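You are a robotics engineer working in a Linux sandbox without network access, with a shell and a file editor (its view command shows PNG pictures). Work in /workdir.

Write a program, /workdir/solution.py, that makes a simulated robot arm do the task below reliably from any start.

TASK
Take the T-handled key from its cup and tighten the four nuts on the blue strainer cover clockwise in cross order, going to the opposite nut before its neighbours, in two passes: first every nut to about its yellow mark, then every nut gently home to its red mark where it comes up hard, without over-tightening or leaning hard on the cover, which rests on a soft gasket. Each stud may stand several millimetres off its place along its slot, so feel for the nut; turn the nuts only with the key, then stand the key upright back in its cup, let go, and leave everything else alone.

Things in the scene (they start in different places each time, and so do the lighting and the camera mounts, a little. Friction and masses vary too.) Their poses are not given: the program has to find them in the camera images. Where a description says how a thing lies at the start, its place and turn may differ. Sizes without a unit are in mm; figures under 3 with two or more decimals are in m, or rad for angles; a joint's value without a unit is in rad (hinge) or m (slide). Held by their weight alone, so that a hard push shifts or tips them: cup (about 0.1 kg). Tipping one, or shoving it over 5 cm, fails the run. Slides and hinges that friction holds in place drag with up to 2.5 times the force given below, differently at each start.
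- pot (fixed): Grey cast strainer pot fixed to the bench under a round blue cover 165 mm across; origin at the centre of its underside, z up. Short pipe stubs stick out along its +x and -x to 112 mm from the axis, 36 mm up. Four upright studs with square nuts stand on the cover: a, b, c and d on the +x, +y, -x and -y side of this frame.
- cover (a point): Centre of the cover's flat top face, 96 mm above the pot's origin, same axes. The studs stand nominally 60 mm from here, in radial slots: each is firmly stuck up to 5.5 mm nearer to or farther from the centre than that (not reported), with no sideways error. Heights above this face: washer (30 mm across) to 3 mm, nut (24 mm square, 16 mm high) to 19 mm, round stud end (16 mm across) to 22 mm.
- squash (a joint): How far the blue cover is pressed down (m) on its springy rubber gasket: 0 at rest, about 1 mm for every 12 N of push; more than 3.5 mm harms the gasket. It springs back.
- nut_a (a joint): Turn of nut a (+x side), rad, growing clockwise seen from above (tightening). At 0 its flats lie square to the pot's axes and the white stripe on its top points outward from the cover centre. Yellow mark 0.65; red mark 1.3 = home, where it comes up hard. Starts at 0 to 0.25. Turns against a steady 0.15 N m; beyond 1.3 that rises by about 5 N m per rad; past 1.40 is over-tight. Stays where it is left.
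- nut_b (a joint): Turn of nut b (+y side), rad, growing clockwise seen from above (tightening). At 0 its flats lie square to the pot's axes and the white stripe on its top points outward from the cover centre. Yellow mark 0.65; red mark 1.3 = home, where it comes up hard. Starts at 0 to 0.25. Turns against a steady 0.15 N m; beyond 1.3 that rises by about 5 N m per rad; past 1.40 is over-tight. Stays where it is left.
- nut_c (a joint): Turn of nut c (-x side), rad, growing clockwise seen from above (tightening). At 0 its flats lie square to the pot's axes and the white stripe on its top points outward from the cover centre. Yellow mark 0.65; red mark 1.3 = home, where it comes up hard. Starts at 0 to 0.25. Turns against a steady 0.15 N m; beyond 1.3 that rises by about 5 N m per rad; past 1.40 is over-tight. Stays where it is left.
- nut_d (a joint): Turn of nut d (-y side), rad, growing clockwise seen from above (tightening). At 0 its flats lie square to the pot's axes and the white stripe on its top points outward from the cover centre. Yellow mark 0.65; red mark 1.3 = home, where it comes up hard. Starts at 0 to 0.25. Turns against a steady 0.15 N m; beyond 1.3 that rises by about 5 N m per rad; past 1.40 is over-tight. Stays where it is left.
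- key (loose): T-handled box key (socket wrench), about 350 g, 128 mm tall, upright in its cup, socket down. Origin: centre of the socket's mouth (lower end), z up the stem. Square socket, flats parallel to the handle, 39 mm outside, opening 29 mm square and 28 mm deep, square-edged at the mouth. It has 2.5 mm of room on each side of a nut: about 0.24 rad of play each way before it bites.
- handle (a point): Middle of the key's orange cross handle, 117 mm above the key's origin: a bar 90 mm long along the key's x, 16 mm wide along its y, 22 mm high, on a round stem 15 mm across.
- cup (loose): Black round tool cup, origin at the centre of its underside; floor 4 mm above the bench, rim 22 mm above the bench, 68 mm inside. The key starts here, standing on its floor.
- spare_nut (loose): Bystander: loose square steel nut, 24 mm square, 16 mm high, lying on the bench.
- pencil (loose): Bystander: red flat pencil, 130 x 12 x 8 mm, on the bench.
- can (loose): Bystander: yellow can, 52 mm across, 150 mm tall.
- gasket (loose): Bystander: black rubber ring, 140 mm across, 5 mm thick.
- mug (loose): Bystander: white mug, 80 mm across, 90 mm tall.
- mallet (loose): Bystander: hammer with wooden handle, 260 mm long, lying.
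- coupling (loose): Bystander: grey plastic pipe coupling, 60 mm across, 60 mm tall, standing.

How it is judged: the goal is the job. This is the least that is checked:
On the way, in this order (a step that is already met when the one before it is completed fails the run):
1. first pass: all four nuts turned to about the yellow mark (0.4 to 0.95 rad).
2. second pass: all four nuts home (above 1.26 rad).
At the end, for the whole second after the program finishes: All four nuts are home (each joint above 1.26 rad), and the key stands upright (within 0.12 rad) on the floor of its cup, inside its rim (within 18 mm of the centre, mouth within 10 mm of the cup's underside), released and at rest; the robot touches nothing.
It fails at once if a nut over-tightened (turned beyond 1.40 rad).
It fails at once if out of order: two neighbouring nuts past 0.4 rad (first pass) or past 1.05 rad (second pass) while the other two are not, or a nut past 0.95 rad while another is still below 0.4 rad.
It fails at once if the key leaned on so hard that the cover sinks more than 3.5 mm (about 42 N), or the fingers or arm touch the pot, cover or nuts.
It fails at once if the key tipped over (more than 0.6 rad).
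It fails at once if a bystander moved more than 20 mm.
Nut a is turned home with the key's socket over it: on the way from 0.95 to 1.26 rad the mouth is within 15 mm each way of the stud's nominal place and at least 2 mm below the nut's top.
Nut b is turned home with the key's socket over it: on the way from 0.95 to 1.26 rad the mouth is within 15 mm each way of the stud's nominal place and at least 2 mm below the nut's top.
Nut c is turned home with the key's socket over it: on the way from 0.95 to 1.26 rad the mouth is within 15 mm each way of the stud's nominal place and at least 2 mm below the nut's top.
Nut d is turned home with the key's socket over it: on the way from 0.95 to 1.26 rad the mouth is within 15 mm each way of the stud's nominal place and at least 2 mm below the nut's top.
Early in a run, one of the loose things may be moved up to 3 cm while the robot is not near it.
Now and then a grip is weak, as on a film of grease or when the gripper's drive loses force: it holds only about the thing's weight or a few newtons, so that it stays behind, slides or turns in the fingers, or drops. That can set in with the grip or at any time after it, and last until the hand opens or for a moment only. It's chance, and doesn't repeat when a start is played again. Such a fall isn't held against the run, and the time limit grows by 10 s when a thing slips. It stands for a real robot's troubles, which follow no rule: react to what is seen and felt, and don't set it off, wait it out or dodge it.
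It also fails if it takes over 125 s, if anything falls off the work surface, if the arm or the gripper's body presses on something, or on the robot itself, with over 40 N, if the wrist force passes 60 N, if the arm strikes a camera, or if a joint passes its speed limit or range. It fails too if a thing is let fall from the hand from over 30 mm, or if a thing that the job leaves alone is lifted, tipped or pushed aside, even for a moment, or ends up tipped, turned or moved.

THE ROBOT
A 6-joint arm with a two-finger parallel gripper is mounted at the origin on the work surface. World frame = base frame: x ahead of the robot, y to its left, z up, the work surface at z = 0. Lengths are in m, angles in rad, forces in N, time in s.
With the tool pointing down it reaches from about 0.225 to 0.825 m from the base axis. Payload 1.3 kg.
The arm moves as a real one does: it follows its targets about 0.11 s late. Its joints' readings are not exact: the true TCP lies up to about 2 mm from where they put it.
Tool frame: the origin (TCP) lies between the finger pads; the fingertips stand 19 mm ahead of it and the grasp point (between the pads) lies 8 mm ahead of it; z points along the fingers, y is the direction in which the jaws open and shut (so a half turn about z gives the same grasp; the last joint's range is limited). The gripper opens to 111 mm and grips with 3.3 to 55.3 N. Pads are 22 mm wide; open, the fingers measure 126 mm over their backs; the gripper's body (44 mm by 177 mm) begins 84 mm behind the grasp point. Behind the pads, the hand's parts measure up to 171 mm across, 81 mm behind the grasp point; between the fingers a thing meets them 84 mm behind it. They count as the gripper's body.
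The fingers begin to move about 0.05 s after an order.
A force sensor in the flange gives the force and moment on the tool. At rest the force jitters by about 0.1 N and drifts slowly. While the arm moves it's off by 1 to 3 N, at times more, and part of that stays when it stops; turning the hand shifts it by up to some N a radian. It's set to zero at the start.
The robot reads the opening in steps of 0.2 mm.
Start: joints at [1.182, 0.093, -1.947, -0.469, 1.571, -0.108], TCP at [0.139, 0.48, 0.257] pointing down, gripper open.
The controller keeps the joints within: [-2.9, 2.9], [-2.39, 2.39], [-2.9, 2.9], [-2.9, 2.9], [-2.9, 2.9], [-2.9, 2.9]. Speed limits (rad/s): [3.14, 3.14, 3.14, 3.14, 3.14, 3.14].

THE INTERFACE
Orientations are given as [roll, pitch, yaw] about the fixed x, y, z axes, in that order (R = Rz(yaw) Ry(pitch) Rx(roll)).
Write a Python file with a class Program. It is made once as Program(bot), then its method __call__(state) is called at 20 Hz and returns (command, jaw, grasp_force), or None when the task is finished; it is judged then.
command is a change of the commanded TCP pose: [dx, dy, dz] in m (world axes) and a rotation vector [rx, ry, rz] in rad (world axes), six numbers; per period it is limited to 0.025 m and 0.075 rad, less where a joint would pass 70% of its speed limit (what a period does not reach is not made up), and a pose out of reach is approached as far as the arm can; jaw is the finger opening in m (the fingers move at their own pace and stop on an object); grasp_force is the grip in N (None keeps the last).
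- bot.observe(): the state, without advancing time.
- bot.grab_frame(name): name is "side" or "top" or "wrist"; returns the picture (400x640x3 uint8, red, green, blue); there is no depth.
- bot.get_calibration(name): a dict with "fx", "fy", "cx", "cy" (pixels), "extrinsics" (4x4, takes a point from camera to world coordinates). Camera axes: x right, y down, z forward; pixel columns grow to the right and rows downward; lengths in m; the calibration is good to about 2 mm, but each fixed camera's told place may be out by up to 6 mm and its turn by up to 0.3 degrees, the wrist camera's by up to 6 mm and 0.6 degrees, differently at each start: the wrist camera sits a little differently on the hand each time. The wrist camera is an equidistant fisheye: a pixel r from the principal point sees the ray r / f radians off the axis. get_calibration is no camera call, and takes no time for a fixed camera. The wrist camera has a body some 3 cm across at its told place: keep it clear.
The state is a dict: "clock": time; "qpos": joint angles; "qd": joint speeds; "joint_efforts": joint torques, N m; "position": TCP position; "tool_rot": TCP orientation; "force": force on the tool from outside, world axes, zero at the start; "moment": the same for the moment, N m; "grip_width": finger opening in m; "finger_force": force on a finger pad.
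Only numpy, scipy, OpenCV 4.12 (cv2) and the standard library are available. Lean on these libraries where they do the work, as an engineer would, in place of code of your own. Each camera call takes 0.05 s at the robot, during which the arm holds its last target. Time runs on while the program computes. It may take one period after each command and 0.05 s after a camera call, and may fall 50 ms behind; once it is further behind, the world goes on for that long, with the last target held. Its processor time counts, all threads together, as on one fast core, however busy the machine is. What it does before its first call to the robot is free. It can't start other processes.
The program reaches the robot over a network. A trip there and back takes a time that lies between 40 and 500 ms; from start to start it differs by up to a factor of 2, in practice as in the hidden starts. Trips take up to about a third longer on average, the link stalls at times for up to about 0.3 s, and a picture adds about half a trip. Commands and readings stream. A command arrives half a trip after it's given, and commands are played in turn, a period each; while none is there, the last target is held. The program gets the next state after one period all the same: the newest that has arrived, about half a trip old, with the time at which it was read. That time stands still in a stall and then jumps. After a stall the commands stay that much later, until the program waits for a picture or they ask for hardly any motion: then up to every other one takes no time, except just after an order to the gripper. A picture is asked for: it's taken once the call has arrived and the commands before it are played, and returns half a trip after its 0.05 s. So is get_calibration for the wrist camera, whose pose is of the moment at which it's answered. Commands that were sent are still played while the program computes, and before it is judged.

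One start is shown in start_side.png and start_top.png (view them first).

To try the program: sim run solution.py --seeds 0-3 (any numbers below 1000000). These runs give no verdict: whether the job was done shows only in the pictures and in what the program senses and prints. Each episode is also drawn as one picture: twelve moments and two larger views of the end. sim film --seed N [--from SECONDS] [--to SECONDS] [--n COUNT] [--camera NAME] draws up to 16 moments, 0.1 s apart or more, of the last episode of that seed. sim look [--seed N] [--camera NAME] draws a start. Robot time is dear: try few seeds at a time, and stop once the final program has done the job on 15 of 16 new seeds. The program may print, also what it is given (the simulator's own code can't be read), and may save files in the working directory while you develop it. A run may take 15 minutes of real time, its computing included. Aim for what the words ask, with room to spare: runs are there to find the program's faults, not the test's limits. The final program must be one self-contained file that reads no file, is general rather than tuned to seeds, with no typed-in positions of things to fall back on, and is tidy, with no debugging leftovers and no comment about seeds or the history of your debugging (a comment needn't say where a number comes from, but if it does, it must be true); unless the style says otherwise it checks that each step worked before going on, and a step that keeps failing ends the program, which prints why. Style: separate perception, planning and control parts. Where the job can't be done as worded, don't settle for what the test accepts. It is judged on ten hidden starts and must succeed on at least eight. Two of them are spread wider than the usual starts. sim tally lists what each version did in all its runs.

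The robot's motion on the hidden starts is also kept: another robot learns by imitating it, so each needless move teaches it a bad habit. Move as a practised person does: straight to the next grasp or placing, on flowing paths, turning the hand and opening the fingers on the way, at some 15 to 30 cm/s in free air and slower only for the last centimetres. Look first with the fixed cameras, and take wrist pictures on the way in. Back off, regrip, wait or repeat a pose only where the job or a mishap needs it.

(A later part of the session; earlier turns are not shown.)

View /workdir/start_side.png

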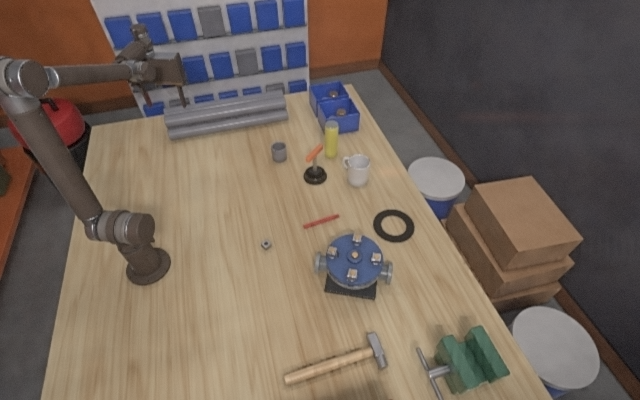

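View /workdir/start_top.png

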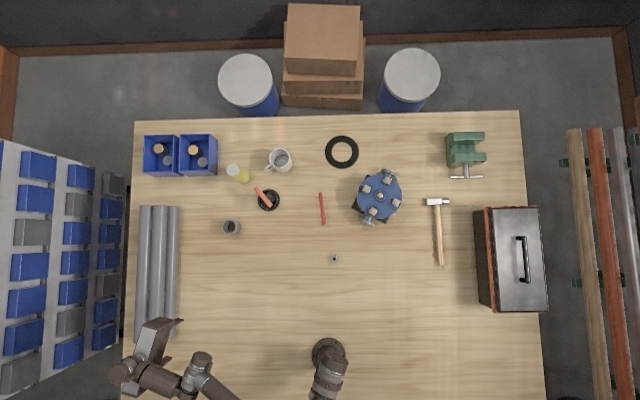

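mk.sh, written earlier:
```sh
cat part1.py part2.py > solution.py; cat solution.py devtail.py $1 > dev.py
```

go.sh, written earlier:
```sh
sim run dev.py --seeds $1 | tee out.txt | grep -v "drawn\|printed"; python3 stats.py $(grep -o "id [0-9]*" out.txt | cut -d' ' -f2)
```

```bash
cd /workdir && sh mk.sh && wc solution.py && cat part1.py
```

```bash
cd /workdir && cat part2.py | head -420
```

```bash
cd /workdir && cat part2.py | tail -n +421; cat devtail.py go.sh
```

```text
 1146  6316 55023 solution.py
"""Tighten the four nuts of the strainer cover with the T-handled key.

Parts: geometry, perception (Scene), planning (paths, nut order, hand turn),
control (Arm: streamed and guarded motions) and the job itself (Program).

The "hand" frame is the tool frame turned half a turn about x, so that a hand
pointing straight down has z up and is described by its yaw alone.
"""
from collections import Counter, deque, namedtuple
from functools import partial

import cv2
import numpy as np
from scipy.interpolate import BSpline
from scipy.ndimage import uniform_filter1d
from scipy.optimize import approx_fprime
from scipy.spatial.transform import Rotation

# ----------------------------------------------------------------------------
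# Geometry (m, rad)
# ----------------------------------------------------------------------------
COVER_Z, COVER_R = 0.096, 0.0815                  # radius of the top face's visible edge
WASHER_Z, NUT_Z, STUD_Z = 0.099, 0.115, 0.118
STUD_RING, STUD_R, NUT_HALF = 0.060, 0.008, 0.012
YELLOW, HOME, PLAY = 0.65, 1.30, 0.24
LAG = 0.28                                        # of a nut behind the hand: the play, and the give of the grip
HANDLE_Z = 0.117                                  # above the socket's mouth
HANDLE_HALF = np.array([0.045, 0.008, 0.011])
HANDLE_ROUNDING = 0.002
SOCKET_HALF, SOCKET_HEIGHT = 0.0195, 0.036
CUP_FLOOR, CUP_RIM, CUP_R = 0.004, 0.022, 0.0424
FINGER_TIP = np.array([0.0104, 0.0069, -0.019])   # outer front corner; y counts from the pad
FINGER_TAPER = np.array([0.0, 0.05, 1.0])         # direction of the edge rising from it
BODY_EDGE = np.array([0.022, 0.0, 0.0849])        # of the gripper's body, as the wrist camera sees it
QUARTER = np.pi / 2
UP = np.array([0.0, 0.0, 1.0])
BRASS_TO_BLUE = np.array([-1.0, 0.0, 1.0])
ORANGE = np.array([1.5, -1.5, 0.0])
TOOL_TO_HAND = np.diag([1.0, -1.0, -1.0, 1.0])


class Failure(Exception):
    """A step that cannot be done; ends the program."""


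def pose(position, rotvec=(0.0, 0.0, 0.0)):
    T = np.eye(4)
    T[:3, :3] = cv2.Rodrigues(np.asarray(rotvec, float))[0]
    T[:3, 3] = position
    return T


def apply(T, points):
    return points @ T[:3, :3].T + T[:3, 3]


def yaw_of(T):
    return np.arctan2(T[1, 0], T[0, 0])


def heading(angle):
    return np.stack([np.cos(angle), np.sin(angle), np.zeros_like(angle)], -1)


def unit(v):
    return v / np.linalg.norm(v, axis=-1, keepdims=True)


def nearest_turn(angle, near, period):
    """The angle equal to `angle` modulo `period` that is closest to `near`."""
    return near + (angle - near + period / 2) % period - period / 2


def hand_pose(state):
    T = np.eye(4)
    T[:3, :3] = Rotation.from_euler("xyz", state["tool_rot"]).as_matrix()
    T[:3, 3] = state["position"]
    return T @ TOOL_TO_HAND


# ----------------------------------------------------------------------------
# Perception: pictures
# ----------------------------------------------------------------------------
class Picture:
    """A frame with its lens model."""

    def __init__(self, rgb, calibration, fisheye):
        self.rgb = rgb.astype(np.float32)
        self.focal = np.array([calibration["fx"], calibration["fy"]])
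        self.centre = np.array([calibration["cx"], calibration["cy"]])
        self.fisheye = fisheye
        smooth = cv2.GaussianBlur(self.rgb, (0, 0), 0.6)
        self.slopes = [cv2.Sobel(smooth, cv2.CV_32F, dx, 1 - dx, scale=1 / 8) for dx in (1, 0)]

    def project(self, camera, points):
        q = (points - camera[:3, 3]) @ camera[:3, :3]
        radius = np.hypot(q[..., 0], q[..., 1]) + 1e-12
        scale = np.arctan2(radius, q[..., 2]) / radius if self.fisheye else 1 / q[..., 2]
        return q[..., :2] * scale[..., None] * self.focal + self.centre

    def plan_view(self, camera, centre, half, step):
        """Colours and world points of a level square of half-width `half` about `centre`."""
        ticks = np.arange(-round(half / step), round(half / step) + 1) * step
        points = np.stack([*np.meshgrid(ticks, ticks), np.zeros((len(ticks),) * 2)], -1) + centre
        return sample(self.rgb, self.project(camera, points)), points

    def contrast(self, pixels, normals, tint=None):
        """Colour change across edges (pixels: m x n x 2): in any colour, or along `tint` only."""
        gx, gy = (sample(slope, pixels) for slope in self.slopes)
        change = gx * normals[..., :1] + gy * normals[..., 1:]
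        return np.linalg.norm(change, axis=-1) if tint is None else abs(change @ tint)

    def align(self, pixels, normals, reach_u, reach_v, tint):
        """The whole-pixel shift that lays an outline best on the picture's edges."""
        shifts = np.mgrid[-reach_u:reach_u + 1, -reach_v:reach_v + 1].reshape(2, -1).T
        score = np.sqrt(self.contrast(pixels + shifts[:, None], normals, tint)).mean(1)
        return shifts[score.argmax()]

    def snap(self, pixels, normals, reach, tint):
        """Move each outline pixel along its normal to the edge; also tell which found one."""
        offsets = np.arange(-reach, reach + 0.01, 0.25)
        along = normals @ [[0, 1], [-1, 0]]
        profile = sum(self.contrast(pixels + offsets[:, None, None] * normals + side * along, normals, tint)
                      for side in (-1, 0, 1)) / 3
        profile = cv2.GaussianBlur(profile.astype(np.float32), (1, 5), 1.0)
        best = profile.argmax(0)
        found = (best > 0) & (best < len(offsets) - 1) & (profile.max(0) > 3.0)
        return pixels + offsets[best, None] * normals, found


def sample(image, pixels):
    return cv2.remap(image, pixels.astype(np.float32), None, cv2.INTER_LINEAR)


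def blueness(rgb):
    return (rgb[..., 2] - rgb[..., 0]) / (rgb[..., 2] + rgb[..., 0] + 20)


def redness(rgb):
    return (rgb[..., 0] - rgb[..., 1]) / (rgb[..., 0] + rgb[..., 1] + 30)


def stand_out(values, inside, around):
    """At every place, the mean of `values` over the mask `inside` less that over the mask `around`."""
    return cv2.filter2D(values.astype(np.float32), -1, inside / inside.sum() - around / around.sum())


def best_discs(values, points, step, radius, gap, ring, count=1):
    """Centres of the discs that stand out most from the ring around them, each with its score."""
    n = int((radius + gap + ring) / step)
    distance = np.hypot(*np.mgrid[-n:n + 1, -n:n + 1]) * step
    response = stand_out(values, distance < radius, abs(distance - radius - gap - ring / 2) < ring / 2)
    response, points = response[n:-n, n:-n].ravel(), points[n:-n, n:-n].reshape(-1, 3)
    discs = []
    for _ in range(count):
        discs.append((points[response.argmax()], response.max()))
        response = np.where(abs(points - discs[-1][0]).max(1) > radius, response, -np.inf)
    return discs


def find_cover(picture, camera, near, reach):
    """Centre of the blue cover and the direction of its studs, roughly."""
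    step = 0.002
    rgb, points = picture.plan_view(camera, [*near[:2], COVER_Z], reach + 0.1, step)
    values = blueness(rgb)
    values = np.clip(values - np.percentile(values, 20), 0.05, 0.2) / 0.15     # capped: glare can turn it grey
    (centre, score), = best_discs(values, points, step, COVER_R, 0.003, 0.014)
    if score < 0.35:
        return None
    rgb, points = picture.plan_view(camera, [*centre[:2], NUT_Z - 0.004], COVER_R, step)
    offset = (points - centre) @ [1, 1j, 0]
    ring = abs(abs(offset) - STUD_RING) < 0.012
    not_blue = np.maximum(np.median(blueness(rgb[ring])) - blueness(rgb[ring]), 0.0)
    return centre, np.angle(not_blue @ np.exp(4j * np.angle(offset[ring]))) / 4


def find_handle(picture, camera, near, reach):
    """Score, middle and direction of the best orange bar whose middle is level with `near`, roughly."""
    step, n = 0.002, 28
    rgb, points = picture.plan_view(camera, near + 0.008 * UP, reach + n * step, step)
    values = redness(rgb)
    wood = np.median(values[rgb[..., 0] >= np.median(rgb[..., 0])])
    values = np.clip(values - wood, 0.0, 0.08) / 0.08      # capped, so that the thin red pencil scores less
    grid = np.stack(np.meshgrid(*[np.arange(-n, n + 1) * step] * 2), -1)
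    bars = []
    for yaw in np.arange(36) * np.pi / 36:
        outside = (abs(grid @ pose(0, yaw * UP)[:2, :2]) - HANDLE_HALF[:2]).max(-1)
        response = stand_out(values, outside < 0, abs(outside - 0.006) < 0.004)[n:-n, n:-n]
        bars.append((response.max(), points[n:-n, n:-n].reshape(-1, 3)[response.argmax()] - 0.008 * UP, yaw))
    return max(bars, key=lambda bar: bar[0])


def find_key_in_cup(picture, camera, near, reach):
    """Middle and direction of the handle that stands above a dark cup, roughly."""
    step = 0.003
    rgb, points = picture.plan_view(camera, [*near, CUP_RIM], reach, step)
    for cup, _ in best_discs(-np.log(rgb[..., 1] + 20), points, step, CUP_R, 0.002, 0.012, count=6):
        score, middle, yaw = find_handle(picture, camera, np.r_[cup[:2], CUP_FLOOR + HANDLE_Z], 0.016)
        if score > 0.33:
            return middle, yaw
    return None


# ----------------------------------------------------------------------------
# Perception: outlines of the known shapes, as points and tangents in their own frames
# ----------------------------------------------------------------------------
def line(start, end, count):
    points = np.linspace(start, end, count)
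    return points, np.tile(unit(points[-1] - points[0]), (count, 1))


def joined(*outlines):
    return tuple(np.vstack(part) for part in zip(*outlines))


def cylinder_outline(eye, radius, top, bottom, count):
    """Silhouette of an upright cylinder; bottom=None keeps only the part on its top edge."""
    angles = np.arange(count) * 2 * np.pi / count
    outward = heading(angles)
    wall_seen = outward @ eye > radius
    points = radius * outward + np.where(wall_seen, bottom or 0.0, top)[:, None] * UP
    keep = ~wall_seen if bottom is None else np.ones(count, bool)
    return points[keep], heading(angles + QUARTER)[keep]


def handle_outline(eye, held):
    """Silhouette of the round-edged handle, without the stretch the fingers cover."""
    core = HANDLE_HALF - HANDLE_ROUNDING
    sides = []
    for axis, sign in ((0, 1), (0, -1), (1, 1), (1, -1)):
        outward = sign * np.eye(3)[axis]
        middle = outward * core[axis] + UP * core[2] * (-1 if eye @ outward > HANDLE_HALF[axis] else 1)
        span = np.eye(3)[1 - axis] * (core[1 - axis] - 0.002)
        points, tangents = line(middle - span, middle + span, 16 if axis else 8)
        bulge = unit(np.cross(tangents, points - eye))
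        points = points + HANDLE_ROUNDING * bulge * np.sign(bulge @ outward)[:, None]
        keep = (abs(points[:, 0]) > 0.025) | (not held)
        sides.append((points[keep], tangents[keep]))
    return joined(*sides)


def socket_front(z):
    """The part of a level front edge of the held socket that shows beside the handle."""
    return line([SOCKET_HALF, 0.0125, z], [SOCKET_HALF, 0.0175, z], 8)


def socket_outline():
    """The top edges of the held socket that the camera sees (frame: the handle's middle)."""
    top = SOCKET_HEIGHT - HANDLE_Z
    return joined(socket_front(top), line([-0.012, SOCKET_HALF, top], [0.016, SOCKET_HALF, top], 10))


def finger_outline(side, opening):
    flip = np.array([1, side, 1])
    corner = FINGER_TIP + [0, opening / 2, 0]
    return joined(line((corner - [0, 0.0008, 0]) * flip, (corner - [0, 0.0024, 0]) * flip, 4),
                  line((corner + 0.004 * FINGER_TAPER) * flip, (corner + 0.02 * FINGER_TAPER) * flip, 6))


def box_corners(low, high):
    return np.stack(np.meshgrid(*zip(low, high)), -1).reshape(-1, 3)


# ----------------------------------------------------------------------------
# Perception: the scene estimate
# ----------------------------------------------------------------------------
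Edges = namedtuple("Edges", "body points pixels normals sigma")


class Scene:
    """Joint estimate of the wrist camera's mount, the pot, its studs, the key and the cup.

    Every wrist picture is fitted to the known outlines together with what earlier
    pictures gave (an iterated Kalman update). The key's pose is that of the middle of
    its handle: in the world while it stands, in the hand while it is held.
    """
    MOUNT, JITTER, POT, SLOTS, KEY, CUP = (
        slice(0, 6), slice(6, 12), slice(12, 16), slice(16, 20), slice(20, 26), slice(26, 28))

    def __init__(self, told_mount, cover, cover_yaw):
        self.told_mount = told_mount
        self.x, self.covariance = np.zeros(28), np.eye(28)
        self.reset(self.MOUNT, 0.0, [0.003] * 3 + [0.005] * 3)
        self.reset(self.POT, [*cover[:2], 0.0, cover_yaw], [0.02, 0.02, 0.001, 0.2])
        self.reset(self.SLOTS, 0.0, [0.004] * 4)
        self.nut_turn = np.full(4, 0.125)
        self.held = False
        self.picture = self.hand = self.clear = None

    def reset(self, part, value, sigma):
        self.x[part] = value
        self.covariance[part, :] = self.covariance[:, part] = 0.0
        self.covariance[part, part] = np.diag(np.square(sigma))

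    # -- what is known ---------------------------------------------------------
    @property
    def pot_yaw(self):
        return self.x[self.POT][3]

    @property
    def key(self):
        return pose(*self.x[self.KEY].reshape(2, 3))

    @property
    def cup(self):
        return np.append(self.x[self.CUP], 0.0)

    def stud(self, nut, x=None):
        """Foot of a stud's axis at bench level."""
        x = self.x if x is None else x
        pot = x[self.POT]
        return pot[:3] + (STUD_RING + x[self.SLOTS][nut]) * heading(pot[3] + nut * QUARTER)

    def frame(self, body, x=None):
        """World pose of a body at the time of the present picture."""
        x = self.x if x is None else x
        if body == "pot":
            return pose(x[self.POT][:3])
        if body == "cup":
            return pose([*x[self.CUP], 0.0])
        if isinstance(body, int):
            return pose(self.stud(body, x))
        hand = self.hand @ pose(*x[self.JITTER].reshape(2, 3))
        if body == "camera":
            return hand @ self.told_mount @ pose(*x[self.MOUNT].reshape(2, 3))
        if body == "key":
            key = pose(*x[self.KEY].reshape(2, 3))
            return hand @ key if self.held else key
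        return hand

    def take_key(self, hand):
        """The fingers have shut on the standing key, which centres and squares it between them."""
        x, _, z = apply(np.linalg.inv(hand), self.key[:3, 3])
        self.held = True
        self.reset(self.KEY, [x, 0, z, 0, 0, 0], [0.002, 0.0003, 0.0007, 0.003, 0.004, 0.004])

    def leave_key(self, handle, yaw):
        """The key is out of the fingers, its handle's middle about at `handle`."""
        self.held = False
        self.reset(self.KEY, [*handle, 0, 0, yaw], [0.01] * 3 + [0.1] * 3)

    # -- fitting ---------------------------------------------------------------
    def begin(self, picture, hand, opening):
        """Start on a new wrist picture."""
        self.picture, self.hand, self.opening = picture, hand, opening
        self.reset(self.JITTER, 0.0, [0.0006] * 3 + [0.002] * 3)
        self.mark_clear()

    def mark_clear(self):
        """Mark the pixels that the hand and the key leave clear."""
        opening = self.opening
        solids = [("hand", np.vstack([box_corners([-0.012, s * opening / 2, -0.02], [0.012, s * (opening / 2 + 0.008), 0]),
                                      box_corners([-0.016, 0, 0.05], [0.016, s * (opening / 2 + 0.016), 0.06])]))
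                  for s in (-1, 1)]
        solids.append(("key", box_corners(-HANDLE_HALF, HANDLE_HALF)))
        if self.held:
            solids.append(("key", box_corners([-SOCKET_HALF, -SOCKET_HALF, -HANDLE_Z],
                                              [SOCKET_HALF, SOCKET_HALF, SOCKET_HEIGHT - HANDLE_Z])))
        clear = np.zeros(self.picture.rgb.shape[:2], np.uint8)
        clear[2:int(self.body_row()) - 20, 2:-2] = 1
        for body, corners in solids:
            hull = cv2.convexHull(self.pixels(body, corners).astype(np.int32))
            cv2.fillConvexPoly(clear, hull, 0)
        self.clear = cv2.erode(clear, np.ones((7, 7))).astype(np.float32)

    def pixels(self, body, points):
        return self.picture.project(self.frame("camera"), apply(self.frame(body), points))

    def body_row(self):
        """The row below which the gripper's body fills the picture."""
        return self.pixels("hand", BODY_EDGE)[1]

    def eye(self, body):
        return apply(np.linalg.inv(self.frame(body)), self.frame("camera")[:3, 3])

    def is_clear(self, pixels):
        return sample(self.clear, pixels[None])[0] > 0.99

    def drawn(self, body, points, tangents):
        pixels = self.pixels(body, points)
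        return pixels, unit(self.pixels(body, points + 1e-4 * tangents) - pixels) @ [[0, 1], [-1, 0]]

    def trace(self, body, outline, search=(0, 0), reach=2.5, sigma=0.8, tint=None):
        """Find an outline in the picture near where the estimate puts it."""
        points = outline[0]
        pixels, normals = self.drawn(body, *outline)
        if body != "hand":
            keep = pixels[:, 1] < self.body_row() - 5 if body == "key" else self.is_clear(pixels)
            points, pixels, normals = points[keep], pixels[keep], normals[keep]
        if len(points):
            shift = self.picture.align(pixels, normals, *search, tint)
            pixels, found = self.picture.snap(pixels + shift, normals, reach, tint)
            points, pixels, normals = points[found], pixels[found], normals[found]
        return Edges(body, points, pixels, normals, sigma)

    def misses(self, edges, x, camera):
        drawn = self.picture.project(camera, apply(self.frame(edges.body, x), edges.points))
        return ((drawn - edges.pixels) * edges.normals).sum(1)

    def fit(self, tracer):
        """Update from the edges that tracer(rough) finds, first roughly and then closely.

        Returns, per body, how many edge points agree with the result.
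        """
        prior = self.x.copy()
        root = np.linalg.cholesky(self.covariance)

        def residuals(z, traces):
            x = prior + root @ z
            camera = self.frame("camera", x)
            return np.concatenate([self.misses(edges, x, camera) / edges.sigma for edges in traces])

        z = np.zeros(len(prior))
        for rough in (True, False):
            traces = [edges for edges in tracer(rough) if len(edges.points)]
            if not traces:
                self.x = prior
                return Counter()
            miss, slope = residuals(z, traces), approx_fprime(z, residuals, 1e-4, traces)
            slope = slope.reshape(len(miss), -1)
            miss_at_prior = miss - slope @ z
            for tolerance in (20, 5, 2, 1, 1, 1):     # reweighting, so that stray edges lose their say
                weighted = slope.T / (1 + (miss / tolerance) ** 2)
                information = np.eye(len(z)) + weighted @ slope
                z = -np.linalg.solve(information, weighted @ miss_at_prior)
                miss = miss_at_prior + slope @ z
            self.x = prior + root @ z
        self.covariance = root @ np.linalg.inv(information) @ root.T
        agreeing, camera = Counter(), self.frame("camera")
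        for edges in traces:
            agreeing[edges.body] += int((abs(self.misses(edges, self.x, camera)) < 1.2).sum())
        return agreeing

    # -- the things looked for -------------------------------------------------
    def calibrate_on_hand(self):
        """Correct the camera's mount from where the open fingertips and the gripper's body appear."""
        fingers = joined(*(finger_outline(side, self.opening) for side in (-1, 1)))
        self.fit(lambda rough: [self.trace("hand", fingers, (18 * rough, 18 * rough), 3.5)])
        body = line(BODY_EDGE - [0, 0.012, 0], BODY_EDGE + [0, 0.012, 0], 8)
        self.fit(lambda rough: [self.trace("hand", body, (0, 22 * rough), sigma=1.5)])

    def see_standing_key(self, near, reach, levels):
        """Find the standing key whose handle's middle is about at `near`; its mouth is at one of `levels`."""
        score, middle, yaw = find_handle(self.picture, self.frame("camera"), near, reach)
        if score < 0.35:
            return False
        start = [*middle, 0, 0, nearest_turn(yaw, 0.0, np.pi)]
        tilt = 0.003 if max(levels) < CUP_RIM else 0.04
        if len(levels) > 1:
            self.reset(self.KEY, start, [0.01, 0.01, 0.01, tilt, tilt, 0.1])
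            self.fit(lambda rough: [self.trace_handle(rough)])
            start = self.x[self.KEY].copy()
        start[2] = min(levels, key=lambda level: abs(level + HANDLE_Z - start[2])) + HANDLE_Z
        self.reset(self.KEY, start, [0.01, 0.01, 0.001, tilt, tilt, 0.1])
        agreeing = self.fit(lambda rough: [self.trace_handle(rough)])
        self.mark_clear()
        return agreeing["key"] >= 24

    def standing_lean(self):
        """Rotation vector by which the standing key leans: around a nut, it may tip off the narrow washer."""
        handle = self.key[:3, 3]
        offset = min((handle - self.stud(nut) for nut in range(4)), key=np.linalg.norm)
        around_nut = np.linalg.norm(offset[:2]) < 0.022 and offset[2] - HANDLE_Z < NUT_Z - 0.005
        return 0.9 * np.cross(UP, offset) / HANDLE_Z * around_nut

    def see_cup(self, near, search):
        self.reset(self.CUP, near[:2], [0.02, 0.02])
        agreeing = self.fit(lambda rough: [self.trace(
            "cup", cylinder_outline(self.eye("cup"), CUP_R, CUP_RIM, 0.0, 40), (search,) * 2 if rough else (0, 0))])
        return agreeing["cup"] >= 14

    def held_key_has_slid(self):
        """Whether the rear end of what shows of the handle is off its place in the picture."""
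        points, tangents = handle_outline(self.eye("key"), True)
        rear = (abs(tangents[:, 1]) > 0.5) & (points[:, 0] < 0)
        pixels, normals = self.drawn("key", points[rear], tangents[rear])
        pixels[:, 1] = np.minimum(pixels[:, 1], self.body_row())
        return abs(self.picture.align(pixels, normals, 0, 25, ORANGE)[1]) > 2

    def refind_held_key(self, slid, swing):
        """Search for how far the key has slid, and swung (up to `swing`), in the fingers, and start from there."""
        outlines = [(handle_outline(self.eye("key"), True), ORANGE / 25, 3.0),
                    (joined(socket_front(SOCKET_HEIGHT - HANDLE_Z), socket_front(-HANDLE_Z)), BRASS_TO_BLUE / 6, 1.0)]
        slides = np.stack(np.meshgrid(np.arange(-3, 4), 0, np.arange(-22, 13)), -1).reshape(-1, 3) / 1000
        slides = slides if slid else np.zeros((1, 3))
        pitches = np.arange(-swing, swing + 1e-6, 0.01)
        key = self.x[self.KEY]
        scores = -1.5 * abs(pitches)[:, None] - abs(slides) @ [15.0, 0.0, 2.0]
        for (points, tangents), tint, weight in outlines:
            _, normals = self.drawn("key", points, tangents)
            for row, pitch in zip(scores, pitches):
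                pixels = self.pixels("hand", apply(pose(key[:3], key[3:] + [0, pitch, 0]), points) + slides[:, None])
                pixels[..., 1] = np.minimum(pixels[..., 1], self.body_row())
                row += weight * np.tanh(self.picture.contrast(pixels, normals, tint)).mean(1)
        pitch, slide = np.unravel_index(scores.argmax(), scores.shape)
        swung = abs(pitches[pitch]) > 0.015
        self.reset(self.KEY, key + [*slides[slide], 0, pitches[pitch] * swung, 0],
                   [0.0015, 0.0003, 0.002 if slid else 0.0007, 0.015, 0.01 if swung else 0.005, 0.004])
        self.fit(partial(self.trace_held_key, search=(4, 3)))
        self.mark_clear()

    def trace_handle(self, rough):
        outline = handle_outline(self.eye("key"), self.held)
        if rough:
            return self.trace("key", outline, (4, 4), 5.0, 1.2, ORANGE)
        return self.trace("key", outline, reach=1.75, sigma=1.0)

    def trace_held_key(self, rough, search=(0, 3)):
        return [self.trace_handle(rough), self.trace("key", socket_outline(), search if rough else (0, 0), 2.0)]

    def trace_stud(self, nut, search):
        """Trace a stud's end, starting from the brass disc found within `search` of its estimate."""
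        step = 0.0005
        expected = self.stud(nut) + STUD_Z * UP
        outline = cylinder_outline(self.eye(nut), STUD_R - 0.0005, STUD_Z, STUD_Z - 0.0015, 16)
        nothing = Edges(nut, *(np.zeros((0, n)) for n in (3, 2, 2)), 1.0)
        if self.is_clear(self.pixels(nut, outline[0])).mean() < 0.7:
            return nothing
        rgb, points = self.picture.plan_view(self.frame("camera"), expected, search + 0.012, step)
        (centre, score), = best_discs(np.clip(-blueness(rgb), 0.05, 0.3), points, step, STUD_R, 0.0005, 0.003)
        if score < 0.04:
            return nothing
        edges = self.trace(nut, (outline[0] + centre - expected, outline[1]), tint=BRASS_TO_BLUE)
        return edges._replace(points=edges.points - centre + expected)

    def see_cover(self, first):
        """Update the pot, its studs and the held key; returns the nuts that were seen."""
        if first:
            found = find_cover(self.picture, self.frame("camera"), self.x[self.POT], 0.03)
            if found is None:
                return []
            self.x[self.POT][:2] = found[0][:2]

        def tracer(rough):
            rim = cylinder_outline(self.eye("pot"), COVER_R, COVER_Z, None, 48)
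            search = 0.012 if first and rough else 0.004
            return [self.trace("pot", rim, (4, 4) if rough else (0, 0), 3.0, 1.5, BRASS_TO_BLUE),
                    *(self.trace_stud(nut, search) for nut in range(4)),
                    *(self.trace_held_key(rough) if self.held else [])]

        agreeing = self.fit(tracer)
        return [nut for nut in range(4) if agreeing[nut] >= 8]

    def read_turn(self, nut):
        """A nut's turn from the edges of its top face, or None if too much of it is hidden."""
        turns = self.nut_turn[nut] + np.arange(-0.75, 0.75, 0.01)
        along = np.array([-0.0095, -0.008, -0.0065, -0.005, 0.005, 0.0065, 0.008, 0.0095])
        facing = self.pot_yaw - turns[:, None] + np.repeat(np.arange(4) * QUARTER, len(along))
        tangents = heading(facing + QUARTER)
        points = NUT_HALF * heading(facing) + np.tile(along, 4)[:, None] * tangents + NUT_Z * UP
        pixels, normals = self.drawn(nut, points, tangents)
        if self.is_clear(pixels.reshape(-1, 2)).mean() < 0.9:
            return None
        score = np.sqrt(self.picture.contrast(pixels, normals)).mean(1)
        return turns[cv2.GaussianBlur(score[:, None], (1, 0), sigmaX=0, sigmaY=4).argmax()]
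```

```text


# ----------------------------------------------------------------------------
# Planning. A "place" is (x, y, z, yaw) of a level frame: the hand's, or the held key's mouth.
# ----------------------------------------------------------------------------
PERIOD = 0.05
FAST, HOP, SLOW, FEEL = 0.30, 0.18, 0.04, 0.025   # m/s
ACCELERATION, BRAKING = 0.6, 0.3                  # m/s^2; corners count as braking
TURN_RATE = 1.1                                   # rad/s
TURN_WEIGHT = 0.12                                # m of path that one radian counts as
HOVER_Z, HOP_Z, CARRY_Z, SEATED_Z = 0.126, 0.138, 0.150, 0.103
REACH_MIDDLE, REACH_HALF = (0.52, 0.0), 0.45       # the part of the bench that is searched
GRIP_DEPTH = 0.003                                # handle's middle below the TCP


def plan_path(start, waypoints, end_speed):
    """Places, one per period, along a spline that rounds the waypoints (x, y, z, yaw, speed)."""
    controls = np.array([[*start, waypoints[0][4]], *waypoints])
    degree = min(2, len(controls) - 1)
    knots = np.r_[[0] * degree, np.linspace(0, 1, len(controls) - degree + 1), [1] * degree]
    curve = BSpline(knots, controls, degree)(np.linspace(0, 1, 300))
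    moves = np.diff(curve[:, :4], axis=0) * [1, 1, 1, TURN_WEIGHT]
    lengths = np.linalg.norm(moves, axis=1) + 1e-9
    ways = moves / lengths[:, None]
    bend = np.linalg.norm(np.gradient(ways, axis=0), axis=1) / lengths
    limit = np.minimum.reduce([curve[1:, 4] / (np.linalg.norm(ways[:, :3], axis=1) + 1e-9),
                               TURN_RATE * TURN_WEIGHT / (abs(ways[:, 3]) + 1e-9),
                               np.sqrt(BRAKING / (bend + 1e-9))])
    speed = np.r_[0.0, limit[:-1], end_speed]
    for i, length in enumerate(lengths):
        speed[i + 1] = min(speed[i + 1], np.sqrt(speed[i] ** 2 + 2 * ACCELERATION * length))
    for i, length in reversed(list(enumerate(lengths))):
        speed[i] = min(speed[i], np.sqrt(speed[i + 1] ** 2 + 2 * BRAKING * length))
    times = np.r_[0, np.cumsum(2 * lengths / (speed[1:] + speed[:-1] + 1e-9))]
    ticks = np.arange(-1, np.ceil(times[-1] / PERIOD) + (0 if end_speed else 3)) * PERIOD
    places = np.column_stack([np.interp(ticks, times, column) for column in curve[:, :4].T])
    return uniform_filter1d(places, 5, axis=0, mode="nearest")     # sudden braking would shake the wrist


def grasp_yaw(handle, handle_yaw, hand_yaw):
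    """The grasp of the handle that turns the hand least and keeps the wrist well inside its range."""
    outward = np.arctan2(handle[1], handle[0])
    return nearest_turn(handle_yaw, np.clip(hand_yaw, outward - 0.3, outward + 0.6), np.pi)


def plan_nuts(cover, cover_yaw, hand_yaw):
    """The key's yaw for an unturned nut, and a cross order that starts with the nut nearest the hand's rear."""
    outward = np.arctan2(cover[1], cover[0])
    square_yaw = nearest_turn(cover_yaw, np.clip(hand_yaw, outward + 0.2, outward + 1.2), QUARTER)
    first = round((square_yaw - cover_yaw) / QUARTER) + 2
    return square_yaw - cover_yaw, [(first + step) % 4 for step in (0, 2, 1, 3)]


# ----------------------------------------------------------------------------
# Control. Motions are generators that yield one robot command per period.
# ----------------------------------------------------------------------------
START_SAG = np.array([0.0009, 0.0020, 0.0017])    # the controller's first target less the first reading
WRIST_BACK, WRIST_UP = 0.158, 0.205               # from the TCP to the wrist's pitch axis
BREAKAWAY, BREAKAWAY_LEAN = 0.007, 0.024          # m of lift before the shoulder moves; rad the wrist runs ahead
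SENSOR_UP = 0.205                                 # from the TCP to the force sensor
GRIP_FORCE, TOUCH = 55.0, 4.0                     # N
NUT_STIFFNESS = 5.0                               # N m per rad beyond home


class Arm:
    """Steers the hand, or the key in it, through a link whose readings come late."""

    def __init__(self, state):
        self.readings = deque([state], maxlen=60)
        self.target = pose(state["position"] + START_SAG, yaw_of(hand_pose(state)) * UP)
        self.sent = self.target
        self.jaw = state["grip_width"]
        self.place, self.stride = np.zeros(4), np.zeros(4)
        self.risen, self.lean = 0.0, 0.0
        self.steer(np.eye(4))

    # -- readings --------------------------------------------------------------
    @property
    def state(self):
        return self.readings[-1]

    def read(self, state):
        if state["clock"] > self.state["clock"]:
            self.readings.append(state)

    def load(self, count):
        """Force and moment, averaged over the last readings."""
        return np.mean([np.r_[state["force"], state["moment"]] for state in list(self.readings)[-count:]], axis=0)

    def as_place(self, T):
        return np.append(T[:3, 3], nearest_turn(yaw_of(T), self.place[3], 2 * np.pi))

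    def measured(self):
        return self.as_place(hand_pose(self.state) @ self.tip)

    def has_key(self):
        return self.state["grip_width"] > 0.012

    def grip_is_firm(self):
        return (abs(self.state["grip_width"] - 2 * HANDLE_HALF[1]) < 0.0015
                and self.state["finger_force"] > 0.5 * GRIP_FORCE)

    def last_touch(self):
        """The place of the latest press on the socket's mouth, and the direction from its centre to the contact."""
        loads = np.array([np.r_[state["force"], state["moment"]] for state in self.readings])[-40:]
        loads -= self.load(3)
        load = loads[loads[:, 2] > 0.7 * loads[:, 2].max()].mean(0)
        hand = hand_pose(self.readings[(loads[:, 2] > 0.4 * loads[:, 2].max()).argmax() - len(loads)])
        moment = load[3:] - np.cross(hand[:3, :3] @ (self.tip[:3, 3] - SENSOR_UP * UP), load[:3])
        return self.as_place(hand @ self.tip), unit(np.array([-moment[1], moment[0]]))

    # -- free motion -----------------------------------------------------------
    def steer(self, tip):
        """From now on, places are those of the frame `tip`, given in the hand."""
        self.tip = tip
        T = self.target @ tip
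        self.place = self.as_place(T)
        self.tilt = cv2.Rodrigues(T[:3, :3] @ pose(0, -self.place[3] * UP)[:3, :3])[0].ravel()

    def catch_up(self):
        """At rest: if the controller has cut a command short, go on from where the hand really is."""
        hand = hand_pose(self.state)
        if abs(hand - self.sent)[:3, 3].max() > 0.005 or abs(hand - self.sent)[:3, :3].max() > 0.025:
            self.target = self.sent = hand
            self.steer(self.tip)

    def wrist_correction(self):
        """As a lift starts, friction holds the shoulder and elbow but not the wrist: hold that back too."""
        risen = np.clip(self.risen + self.stride[2], 0.0, BREAKAWAY)
        self.lean = 0.8 * self.lean + BREAKAWAY_LEAN * max(risen - self.risen, 0.0) / BREAKAWAY
        self.risen = risen
        outward = heading(self.state["qpos"][0])
        wrist = self.target[:3, 3] - WRIST_BACK * outward + WRIST_UP * UP
        return pose(wrist, self.lean * np.cross(outward, UP)) @ pose(-wrist)

    def step(self, place):
        self.stride, self.place = place - self.place, np.array(place)
        self.tilt = 0.75 * self.tilt
        self.target = pose(place[:3], self.tilt) @ pose(0, place[3] * UP) @ np.linalg.inv(self.tip)
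        before, self.sent = self.sent, self.wrist_correction() @ self.target
        turn = cv2.Rodrigues(self.sent[:3, :3] @ before[:3, :3].T)[0].ravel()
        yield np.r_[self.sent[:3, 3] - before[:3, 3], turn], self.jaw, GRIP_FORCE

    def hold(self, seconds):
        for _ in range(round(seconds / PERIOD)):
            yield from self.step(self.place)

    def hold_until(self, condition, timeout):
        deadline = self.state["clock"] + timeout
        while not condition() and self.state["clock"] < deadline:
            yield from self.step(self.place)
        return condition()

    def brake(self):
        while abs(self.stride[:3]).max() > 0.001:
            yield from self.step(self.place + 0.6 * self.stride)

    def glide(self, waypoints, end_speed=0.0):
        for place in plan_path(self.place, waypoints, end_speed):
            yield from self.step(place)

    # -- motion by feel --------------------------------------------------------
    def lower(self, aim, surface_z, speed, lead):
        """Lower towards the place `aim`; returns True if something is met, False once well past surface_z.

        The target sinks no more than `lead` below the surface, or below the last reading
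        once that is lower, so that a touch that is reported late still presses gently.
        """
        rest = deque([self.load(4)[2]], maxlen=8)
        deadline = self.state["clock"] + 8.0
        while self.state["clock"] < deadline:
            z = self.measured()[2]
            if min(self.load(1)[2], self.load(3)[2] + 1.0) - np.median(rest) > TOUCH:
                return True
            if z < surface_z - 0.6 * lead:
                return False
            if z > surface_z + 0.003:
                rest.append(self.load(1)[2])
            floor = max(aim[2], min(z, surface_z) - lead)
            place = self.place + 0.3 * (aim - self.place)
            place[2] = self.place[2] - np.clip(0.4 * (self.place[2] - floor), 0.0, speed * PERIOD)
            yield from self.step(place)
        raise Failure("the key does not come down")

    def turn_towards(self, centre, yaw, ease):
        """One period of turning clockwise to `yaw`, slowing over `ease` seconds, while settling on centre()."""
        rate = min(0.9, -self.stride[3] / PERIOD + 0.2, (self.place[3] - yaw) / ease)
        position = self.place[:3] + np.clip(0.4 * (centre() - self.place[:3]), -0.002, 0.002)
        yield from self.step(np.append(position, self.place[3] - max(rate, 0.0) * PERIOD))

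    def turn_to(self, centre, yaw):
        """Turn a free-running nut; returns the torque that it took, or None if none was felt."""
        rest, torques = self.load(6)[5], []
        deadline = self.state["clock"] + 5.0
        while self.state["clock"] < deadline:
            torque = self.load(1)[5] - rest
            if torque > 0.06:
                torques.append(torque)
            if self.place[3] - yaw < 0.02 and len(torques) >= 3:
                return np.median(torques)
            yield from self.turn_towards(centre, yaw, 0.1)
        return None

    def turn_until_hard(self, centre, home_yaw, running):
        """Turn until the nut comes up hard, which is due at about home_yaw; returns whether it did.

        Past home_yaw the target leads the last reading by no more than would take the nut
        a little beyond home. `running` is the free-running torque, until it is felt anew.
        """
        firm, most = 0.10, 0.22                   # N m above the running torque
        level, free = self.load(6)[5] + running, []
        deadline = self.state["clock"] + 10.0
        while self.state["clock"] < deadline:
            to_go, torque = self.measured()[3] - home_yaw, self.load(2)[5]
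            if 0.06 < to_go < 0.30 and torque > level - 0.08:
                free.append(torque)
            rise = torque - (np.median(free) if len(free) >= 3 else level)
            if to_go < 0.06 and rise > firm:
                return True
            if to_go < -0.16:
                return False
            lead = (most - max(rise, 0.0)) / NUT_STIFFNESS
            yield from self.turn_towards(centre, home_yaw + min(-0.02, to_go - lead), 0.2)
        return False


# ----------------------------------------------------------------------------
# The job
# ----------------------------------------------------------------------------
class Slip(Exception):
    """The key is no longer firmly in the fingers."""


class Program:
    def __init__(self, bot):
        self.bot = bot
        self.arm = Arm(bot.observe())
        self.scene = self.lens = None
        self.square = self.order = None           # see plan_nuts
        self.nudge = np.zeros((4, 2))             # where each nut was felt, from where it was seen
        self.running = np.full(4, 0.15)           # torque that turns each nut
        self.yellow, self.home = set(), set()     # the nuts that are through each pass
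        self.slips = 0
        self.watching = False                     # whether the grip should be holding the key
        self.doubt = 0.0                          # how far the key may have swung in the fingers
        self.commands = self.run()

    def __call__(self, state):
        self.arm.read(state)
        try:
            if self.watching and self.watch_key():
                return self.commands.throw(Slip())
            return next(self.commands, None)
        except Failure as failure:
            print("stopped:", failure)
            return None

    def run(self):
        self.survey()
        for step in (self.inspect_cover, self.first_pass, self.check_first_pass, self.second_pass, self.put_key_back):
            yield from self.with_key(step)
        print("done: all four nuts came up hard, and the key stands in its cup")

    def with_key(self, step):
        """Do a step with the key in hand; after a slip, take the key again and resume."""
        while True:
            try:
                if not self.scene.held:
                    yield from self.fetch_key()
                return (yield from step())
            except Slip:
                self.slips += 1
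                if self.slips > 5:
                    raise Failure("the key keeps slipping") from None
                yield from self.let_go()

    # -- looking and feeling ---------------------------------------------------
    def survey(self):
        """Find the cover and the key from afar, and calibrate the wrist camera over the clear bench."""
        self.lens = self.bot.get_calibration("wrist")
        told_mount = np.linalg.inv(hand_pose(self.bot.observe())) @ self.lens["extrinsics"]
        for name in ("top", "side", "top"):
            calibration = self.bot.get_calibration(name)
            picture, camera = Picture(self.bot.grab_frame(name), calibration, False), calibration["extrinsics"]
            cover = find_cover(picture, camera, REACH_MIDDLE, REACH_HALF)
            handle = find_key_in_cup(picture, camera, REACH_MIDDLE, REACH_HALF)
            if cover and handle:
                break
        else:
            raise Failure("the fixed cameras do not show both the cover and the key")
        self.scene = Scene(told_mount, *cover)
        self.scene.leave_key(*handle)
        self.take_picture()
        self.scene.calibrate_on_hand()

    def take_picture(self):
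        picture = Picture(self.bot.grab_frame("wrist"), self.lens, True)
        self.arm.read(self.bot.observe())
        self.scene.begin(picture, hand_pose(self.arm.state), self.arm.state["grip_width"])

    def look(self, settle):
        yield from self.arm.hold(settle)
        self.take_picture()
        self.arm.catch_up()

    def check_key_in_hand(self):
        slid = self.scene.held_key_has_slid()
        if slid or self.doubt:
            self.scene.refind_held_key(slid, max(self.doubt, 0.04))
            self.steer_key()
        self.doubt = 0.0

    def look_at_cover(self, first=False):
        """Update the cover and the key in the hand; returns the turns of the nuts in sight."""
        yield from self.look(0.5 if first else 0.3)
        self.check_key_in_hand()
        felt = {nut: self.axis(nut) for nut in self.yellow}
        seen = self.scene.see_cover(first)
        for nut, axis in felt.items():
            self.nudge[nut] = (axis - self.scene.stud(nut))[:2]
        self.steer_key()
        turns = {nut: self.scene.read_turn(nut) for nut in seen}
        return {nut: turn for nut, turn in turns.items() if turn is not None}

    def watch_key(self):
        """Follow the nut being turned; returns whether the key is lost or must be gripped anew."""
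        arm = self.arm
        now = arm.measured()
        nut = self.nut_in(now)
        if arm.grip_is_firm():
            if nut is not None:
                turn = self.key_yaw(0.0) - now[3] - LAG
                if turn > self.scene.nut_turn[nut] + 0.002:
                    self.scene.nut_turn[nut] = turn
                    self.nudge[nut] += 0.3 * (now[:2] - self.axis(nut)[:2])
            return False
        self.doubt = 0.05
        leaving_cup = len(self.home) < 4 and self.over_cup()
        return not arm.has_key() or leaving_cup or (nut is not None and nut == self.nut_in(arm.place))

    def steer_key(self):
        self.arm.steer(self.scene.key @ pose(-HANDLE_Z * UP))

    def key_yaw(self, turn):
        return self.scene.pot_yaw + self.square - turn

    def axis(self, nut, z=0.0):
        """The point of a nut's axis at height z."""
        return np.append(self.scene.stud(nut)[:2] + self.nudge[nut], z)

    def nut_in(self, place):
        """The nut inside the socket at this place, if any."""
        for nut in range(4):
            offset = place[:3] - self.axis(nut)
            if self.order and np.linalg.norm(offset[:2]) < 0.008 and offset[2] < NUT_Z - 0.002:
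                return nut
        return None

    def over_cup(self):
        return np.linalg.norm(self.arm.place[:2] - self.scene.cup[:2]) < 0.05

    # -- taking and leaving the key --------------------------------------------
    def find_key(self, first):
        """Move over the standing key and see it; if it is not there, look from higher up."""
        arm, scene = self.arm, self.scene
        near = scene.key[:3, 3]
        x, y, z, yaw = arm.place
        if first:
            yaw = grasp_yaw(near, yaw_of(scene.key), yaw)
            way = [(*near[:2], near[2] + 0.11, yaw, FAST)]
        else:
            way = [(x, y, max(z, near[2] + 0.07), yaw, HOP)]
        levels = [CUP_FLOOR] if near[2] < HANDLE_Z + CUP_RIM else [WASHER_Z - 0.001, NUT_Z + 0.001]
        height = 0.07
        for _ in range(4):
            yield from arm.glide([*way, (*near[:2], near[2] + height, yaw, FAST)])
            yield from self.look(0.15)
            way = []
            if not scene.see_standing_key(near, height - 0.02, levels):
                height = min(height + 0.06, 0.19)
            elif height > 0.07:
                near, height = scene.key[:3, 3], 0.07
                yaw = grasp_yaw(near, yaw_of(scene.key), yaw)
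            else:
                return
        raise Failure("no upright key in sight")

    def fetch_key(self):
        arm, scene = self.arm, self.scene
        first = self.slips == 0
        arm.jaw = 0.07
        yield from self.find_key(first)
        x, y, z = scene.key[:3, 3]
        if first and not scene.see_cup([x, y], 10):
            scene.x[Scene.CUP] = x, y
        yaw = nearest_turn(yaw_of(scene.key), arm.place[3], np.pi)
        arm.steer(pose(0, apply(pose(0, -yaw * UP), -scene.standing_lean())))
        arm.jaw = 0.045
        yield from arm.glide([(x, y, z + 0.06, yaw, HOP), (x, y, z + 0.03, yaw, HOP), (x, y, z + GRIP_DEPTH, yaw, 0.08)])
        arm.jaw = 0.0
        if not (yield from arm.hold_until(arm.grip_is_firm, 2.0)):
            raise Slip
        scene.take_key(hand_pose(arm.state))
        self.steer_key()
        self.watching, self.doubt = True, 0.0 if first else 0.05

    def let_go(self):
        """After a slip: stand the key on what is under it if it is still in the fingers, and open them."""
        arm, scene = self.arm, self.scene
        self.watching = False
        self.yellow = {nut for nut in self.yellow if scene.nut_turn[nut] > YELLOW - 0.15}
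        if scene.held:
            mouth, nut = arm.measured()[:3], self.nut_in(arm.place)
            yield from arm.brake()
            if arm.has_key() and nut is not None:
                mouth = self.axis(nut, WASHER_Z)
                yield from self.stand_key(mouth, arm.place[3] + PLAY / 2)
            elif arm.has_key():
                mouth = scene.cup
                yield from self.lower_into_cup()
```

```text
            on_cover = np.linalg.norm(mouth[:2] - scene.x[Scene.POT][:2]) < COVER_R
            scene.leave_key([*mouth[:2], (WASHER_Z if on_cover else CUP_FLOOR) + HANDLE_Z], arm.place[3])
        yield from self.open_fingers()

    def open_fingers(self):
        self.arm.jaw = 0.06
        self.arm.steer(np.eye(4))
        yield from self.arm.hold(0.2)

    def stand_key(self, floor, yaw):
        """Lower the key until it is felt to stand; returns how far above `floor` that was."""
        aim = np.append(floor - 0.006 * UP, yaw)
        yield from self.arm.lower(aim, floor[2], SLOW, lead=0.004)
        return self.arm.measured()[2] - floor[2]

    def lower_into_cup(self):
        arm = self.arm
        x, y, _ = self.scene.cup
        _, _, z, yaw = arm.place
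        low = CUP_RIM + 0.006
        if z > low + 0.01:
            yield from arm.glide([(x, y, z - 0.01, yaw, HOP), (x, y, (z + low) / 2, yaw, HOP), (x, y, low, yaw, 0.08)], SLOW)
        return (yield from self.stand_key(self.scene.cup + CUP_FLOOR * UP, yaw))

    def way_up(self, height):
        """Waypoints that lift the key straight off whatever it is on, easing it back off a nut's flats."""
        x, y, z, yaw = self.arm.place
        nut = self.nut_in(self.arm.place)
        if nut is not None:
            turn = max(self.scene.nut_turn[nut], self.key_yaw(0.0) - yaw - LAG)
            yaw = max(yaw, self.key_yaw(turn + 0.03))
        if z < CUP_RIM:
            return [(x, y, CUP_RIM + 0.008, yaw, 0.08), (x, y, height, yaw, FAST)]
        if z < NUT_Z - 0.003:
            return [(x, y, z + 0.002, yaw, SLOW), (x, y, NUT_Z - 0.001, yaw, 0.06), (x, y, height, yaw, HOP)]
        return [(x, y, height, yaw, HOP)] if z < height - 0.002 else []

    def put_key_back(self):
        arm, scene = self.arm, self.scene
        for _ in range(3):
            x, y, _ = scene.cup
            way = [] if self.over_cup() else self.way_up(HOP_Z if arm.place[2] > CUP_RIM else CARRY_Z)
            yaw = way[-1][3] if way else arm.place[3]
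            way += [] if self.over_cup() else [(x, y, CARRY_Z, yaw, FAST)]
            yield from arm.glide([*way, (x, y, 0.105, yaw, HOP)])
            yield from self.look(0.15)
            self.check_key_in_hand()
            if scene.see_cup(scene.cup, 32) and (yield from self.lower_into_cup()) < 0.008:
                break
        else:
            raise Failure("the key does not go into its cup")
        self.watching = False
        handle = scene.cup + (CUP_FLOOR + HANDLE_Z) * UP
        scene.leave_key(handle, arm.place[3])
        yield from self.open_fingers()
        yield from arm.glide([(*arm.place[:2], handle[2] + 0.07, arm.place[3], HOP)])
        yield from self.look(0.15)
        if not scene.see_standing_key(handle, 0.06, [CUP_FLOOR]):
            raise Failure("the key is not seen upright in its cup")
        if np.linalg.norm(scene.key[:3, 3] - handle) > 0.015:
            raise Slip

    # -- the nuts --------------------------------------------------------------
    def view_nut(self, nut, height):
        """Stop just short of a nut, where the camera sees it past the key."""
        yaw = self.key_yaw(self.scene.nut_turn[nut])
        x, y, _ = self.axis(nut) - 0.038 * heading(yaw)
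        yield from self.arm.glide([*self.way_up(height), (x, y, height, yaw, FAST), (x, y, HOP_Z - 0.004, yaw, 0.1)])

    def inspect_cover(self):
        scene = self.scene
        self.square, order = plan_nuts(scene.x[Scene.POT], scene.pot_yaw, self.arm.place[3])
        yield from self.view_nut(order[0], CARRY_Z)
        turns = {}
        for attempt in range(3):
            turns.update((yield from self.look_at_cover(first=True)))
            if len(turns) >= 3:
                break
        else:
            raise Failure("the nuts are not seen")
        for nut, turn in turns.items():
            scene.nut_turn[nut] = np.clip(turn, 0.0, 0.25)
        self.order = order

    def look_again(self, nut, height):
        """After a mishap at a nut, go by the camera alone for its place and turn and for the key in the hand."""
        yield from self.view_nut(nut, height)
        self.doubt = 0.12
        turns = yield from self.look_at_cover()
        self.nudge[nut] = 0.0
        self.scene.nut_turn[nut] = turns.get(nut, self.scene.nut_turn[nut])

    def move_over(self, nut, stop):
        """Hop to just above a nut, arriving at rest or sinking on."""
        arm = self.arm
        x, y, _ = self.axis(nut)
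        yaw = self.key_yaw(self.scene.nut_turn[nut])
        low = arm.place[2] < NUT_Z
        if low or np.linalg.norm(arm.place[:2] - (x, y)) > 0.004:
            height = CARRY_Z if arm.place[2] < CUP_RIM else HOP_Z if low else max(arm.place[2], HOP_Z - 0.004)
            way = [(x, y, height, yaw, HOP), (x, y, HOVER_Z + 0.004, yaw, SLOW), (x, y, HOVER_Z, yaw, FEEL)]
            yield from arm.glide(self.way_up(height) + way, 0.0 if stop else FEEL)

    def seat(self, nut):
        """Bring the socket down over a nut. If it lands on it: look again, and shift to where it touched."""
        arm, scene = self.arm, self.scene
        if self.nut_in(arm.place) == nut:
            return
        yield from self.move_over(nut, stop=self.doubt > 0)
        if self.doubt:
            yield from self.look_at_cover()
        for attempt in range(6):
            aim = np.append(self.axis(nut, SEATED_Z), self.key_yaw(scene.nut_turn[nut]))
            if not (yield from arm.lower(aim, NUT_Z, FEEL, lead=0.0065)):
                return
            x, y, _, yaw = arm.place
            touch_z = arm.measured()[2]
            yield from arm.glide([(x, y, touch_z + 0.007, yaw, 0.08)])
            yield from arm.hold_until(lambda: arm.measured()[2] > touch_z + 0.003, 2.0)
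            if attempt % 3 == 1 or abs(touch_z - NUT_Z) > 0.005:
                yield from self.look_again(nut, max(HOP_Z, touch_z + 0.02))
                yield from self.move_over(nut, stop=False)
            else:
                touched, towards_nut = arm.last_touch()
                better = touched[:2] + 0.004 * towards_nut
                self.nudge[nut] = better - scene.stud(nut)[:2]
                yield from arm.glide([(*better, *arm.place[2:], SLOW)])
                yield from arm.hold_until(lambda: np.linalg.norm(arm.measured()[:2] - better) < 0.001, 1.0)
        raise Failure("the key does not go onto a nut")

    def turn_to_yellow(self, nut):
        for _ in range(3):
            if self.scene.nut_turn[nut] > YELLOW - 0.15:
                return
            yield from self.seat(nut)
            torque = yield from self.arm.turn_to(partial(self.axis, nut, SEATED_Z), self.key_yaw(YELLOW + LAG))
            if torque is not None:
                self.running[nut] = torque
                return
            yield from self.look_again(nut, HOP_Z)
        raise Failure("a nut does not turn with the key")

    def first_pass(self):
        for nut in self.order:
            if nut not in self.yellow:
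                if self.yellow:                   # part of what was felt is common to all nuts
                    self.nudge[nut] = 0.6 * self.nudge[list(self.yellow)].mean(0)
                yield from self.turn_to_yellow(nut)
                self.yellow.add(nut)

    def check_first_pass(self):
        """On the way in to the second pass, see that the nuts stand near their yellow marks."""
        for _ in range(2):
            yield from self.first_pass()
            yield from self.move_over(self.order[0], stop=True)
            turns = yield from self.look_at_cover()
            behind = {nut: turn for nut, turn in turns.items() if turn < YELLOW - 0.2}
            if not behind:
                return
            self.scene.nut_turn[list(behind)] = list(behind.values())
            self.yellow -= set(behind)
        raise Failure("a nut stays short of its yellow mark")

    def second_pass(self):
        for nut in self.order:
            if nut not in self.home:
                yield from self.seat(nut)
                centre, yaw = partial(self.axis, nut, SEATED_Z), self.key_yaw(HOME + LAG)
                if not (yield from self.arm.turn_until_hard(centre, yaw, self.running[nut])):
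                    raise Failure("a nut does not come up hard at its red mark")
                self.home.add(nut)


import pickle, sys, os, traceback
_P = Program
class _Bot:
    def __init__(s,b,o): s.b=b; s.o=o
    def observe(s): return s.b.observe()
    def get_calibration(s,n): return s.b.get_calibration(n)
    def grab_frame(s,n):
        im=s.b.grab_frame(n); s.o.pics.append([n,im,s.b.observe(),s.o.where(),None]); return im
class Program(_P):
    def __init__(s,bot):
        s.log=[]; s.pics=[]; s.stack=''; s.cal=bot.get_calibration('top'); s.id='%d'%(s.cal['extrinsics'][0,3]*1e5)
        super().__init__(_Bot(bot,s))
    def where(s):
        f=sys._getframe(); n=[]
        while f: n.append(f.f_code.co_name); f=f.f_back
        return '/'.join(x for x in n[::-1] if x not in('where','grab_frame','__call__','look'))[-40:]
    def __call__(s,st):
        try: r=super().__call__(st)
        except Exception: traceback.print_exc(file=sys.stdout); r=None
        g=s.commands; n=[]
        while g is not None: n.append(g.__name__); g=g.gi_yieldfrom
        sc=getattr(s,'scene',None)
        if s.pics and s.pics[-1][4] is None and sc: s.pics[-1][4]=(sc.x.copy(),sc.nut_turn.copy(),sc.held)
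        r=inject(s,st,r,n)
        s.log.append(('/'.join(n[1:-1]),st,s.arm.place.copy(),s.arm.measured(),(s.key_yaw(0) if getattr(s,'square',None) is not None else 0)))
        if r is None:
            print('id',s.id,'t',st['clock'],*getattr(sc,'reads',[]),'| rest err',*getattr(s.arm,'errs',[])); pickle.dump((s.log,s.pics,s.cal,s.lens,sc and sc.told_mount),open('/workdir/data/r_%s.pkl'%s.id,'wb'))
        return r
def inject(s,st,r,n): return r
_cu=Arm.catch_up
def _u(s):
    d=hand_pose(s.state)-s.sent; s.errs=getattr(s,'errs',[])+['%.1f/%.0f'%(abs(d[:3,3]).max()*1e3,abs(d[:3,:3]).max()*1e3)]; _cu(s)
Arm.catch_up=_u
_rt=Scene.read_turn
def _r(s,n):
    r=_rt(s,n); s.reads=getattr(s,'reads',[])+['%d:%s/%.2f'%(n,'-' if r is None else '%.2f'%r,s.nut_turn[n])]; return r
Scene.read_turn=_r
_ck=Scene.refind_held_key
def _c(s,*k):
    a=s.x[s.KEY].copy(); _ck(s,*k); print('refind',(a*1e3).round(1).tolist(),(s.x[s.KEY]*1e3).round(1).tolist())
Scene.refind_held_key=_c
_lg=_P.let_go
def let_go(s):
    st=s.arm.state; print('SLIP t=%.1f w=%.1f f=%.1f'%(st['clock'],st['grip_width']*1e3,st['finger_force']),s.arm.measured().round(3),s.log[-1][0]); yield from _lg(s)
_P.let_go=let_go
_tp=Arm.last_touch
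def _t(s):
    r=_tp(s); print('BLOCKED t=%.1f'%s.state['clock'],r[0].round(4),r[1].round(2),'aim',s.place.round(4)); return r
Arm.last_touch=_t
sim run dev.py --seeds $1 | tee out.txt | grep -v "drawn\|printed"; python3 stats.py $(grep -o "id [0-9]*" out.txt | cut -d' ' -f2)
```

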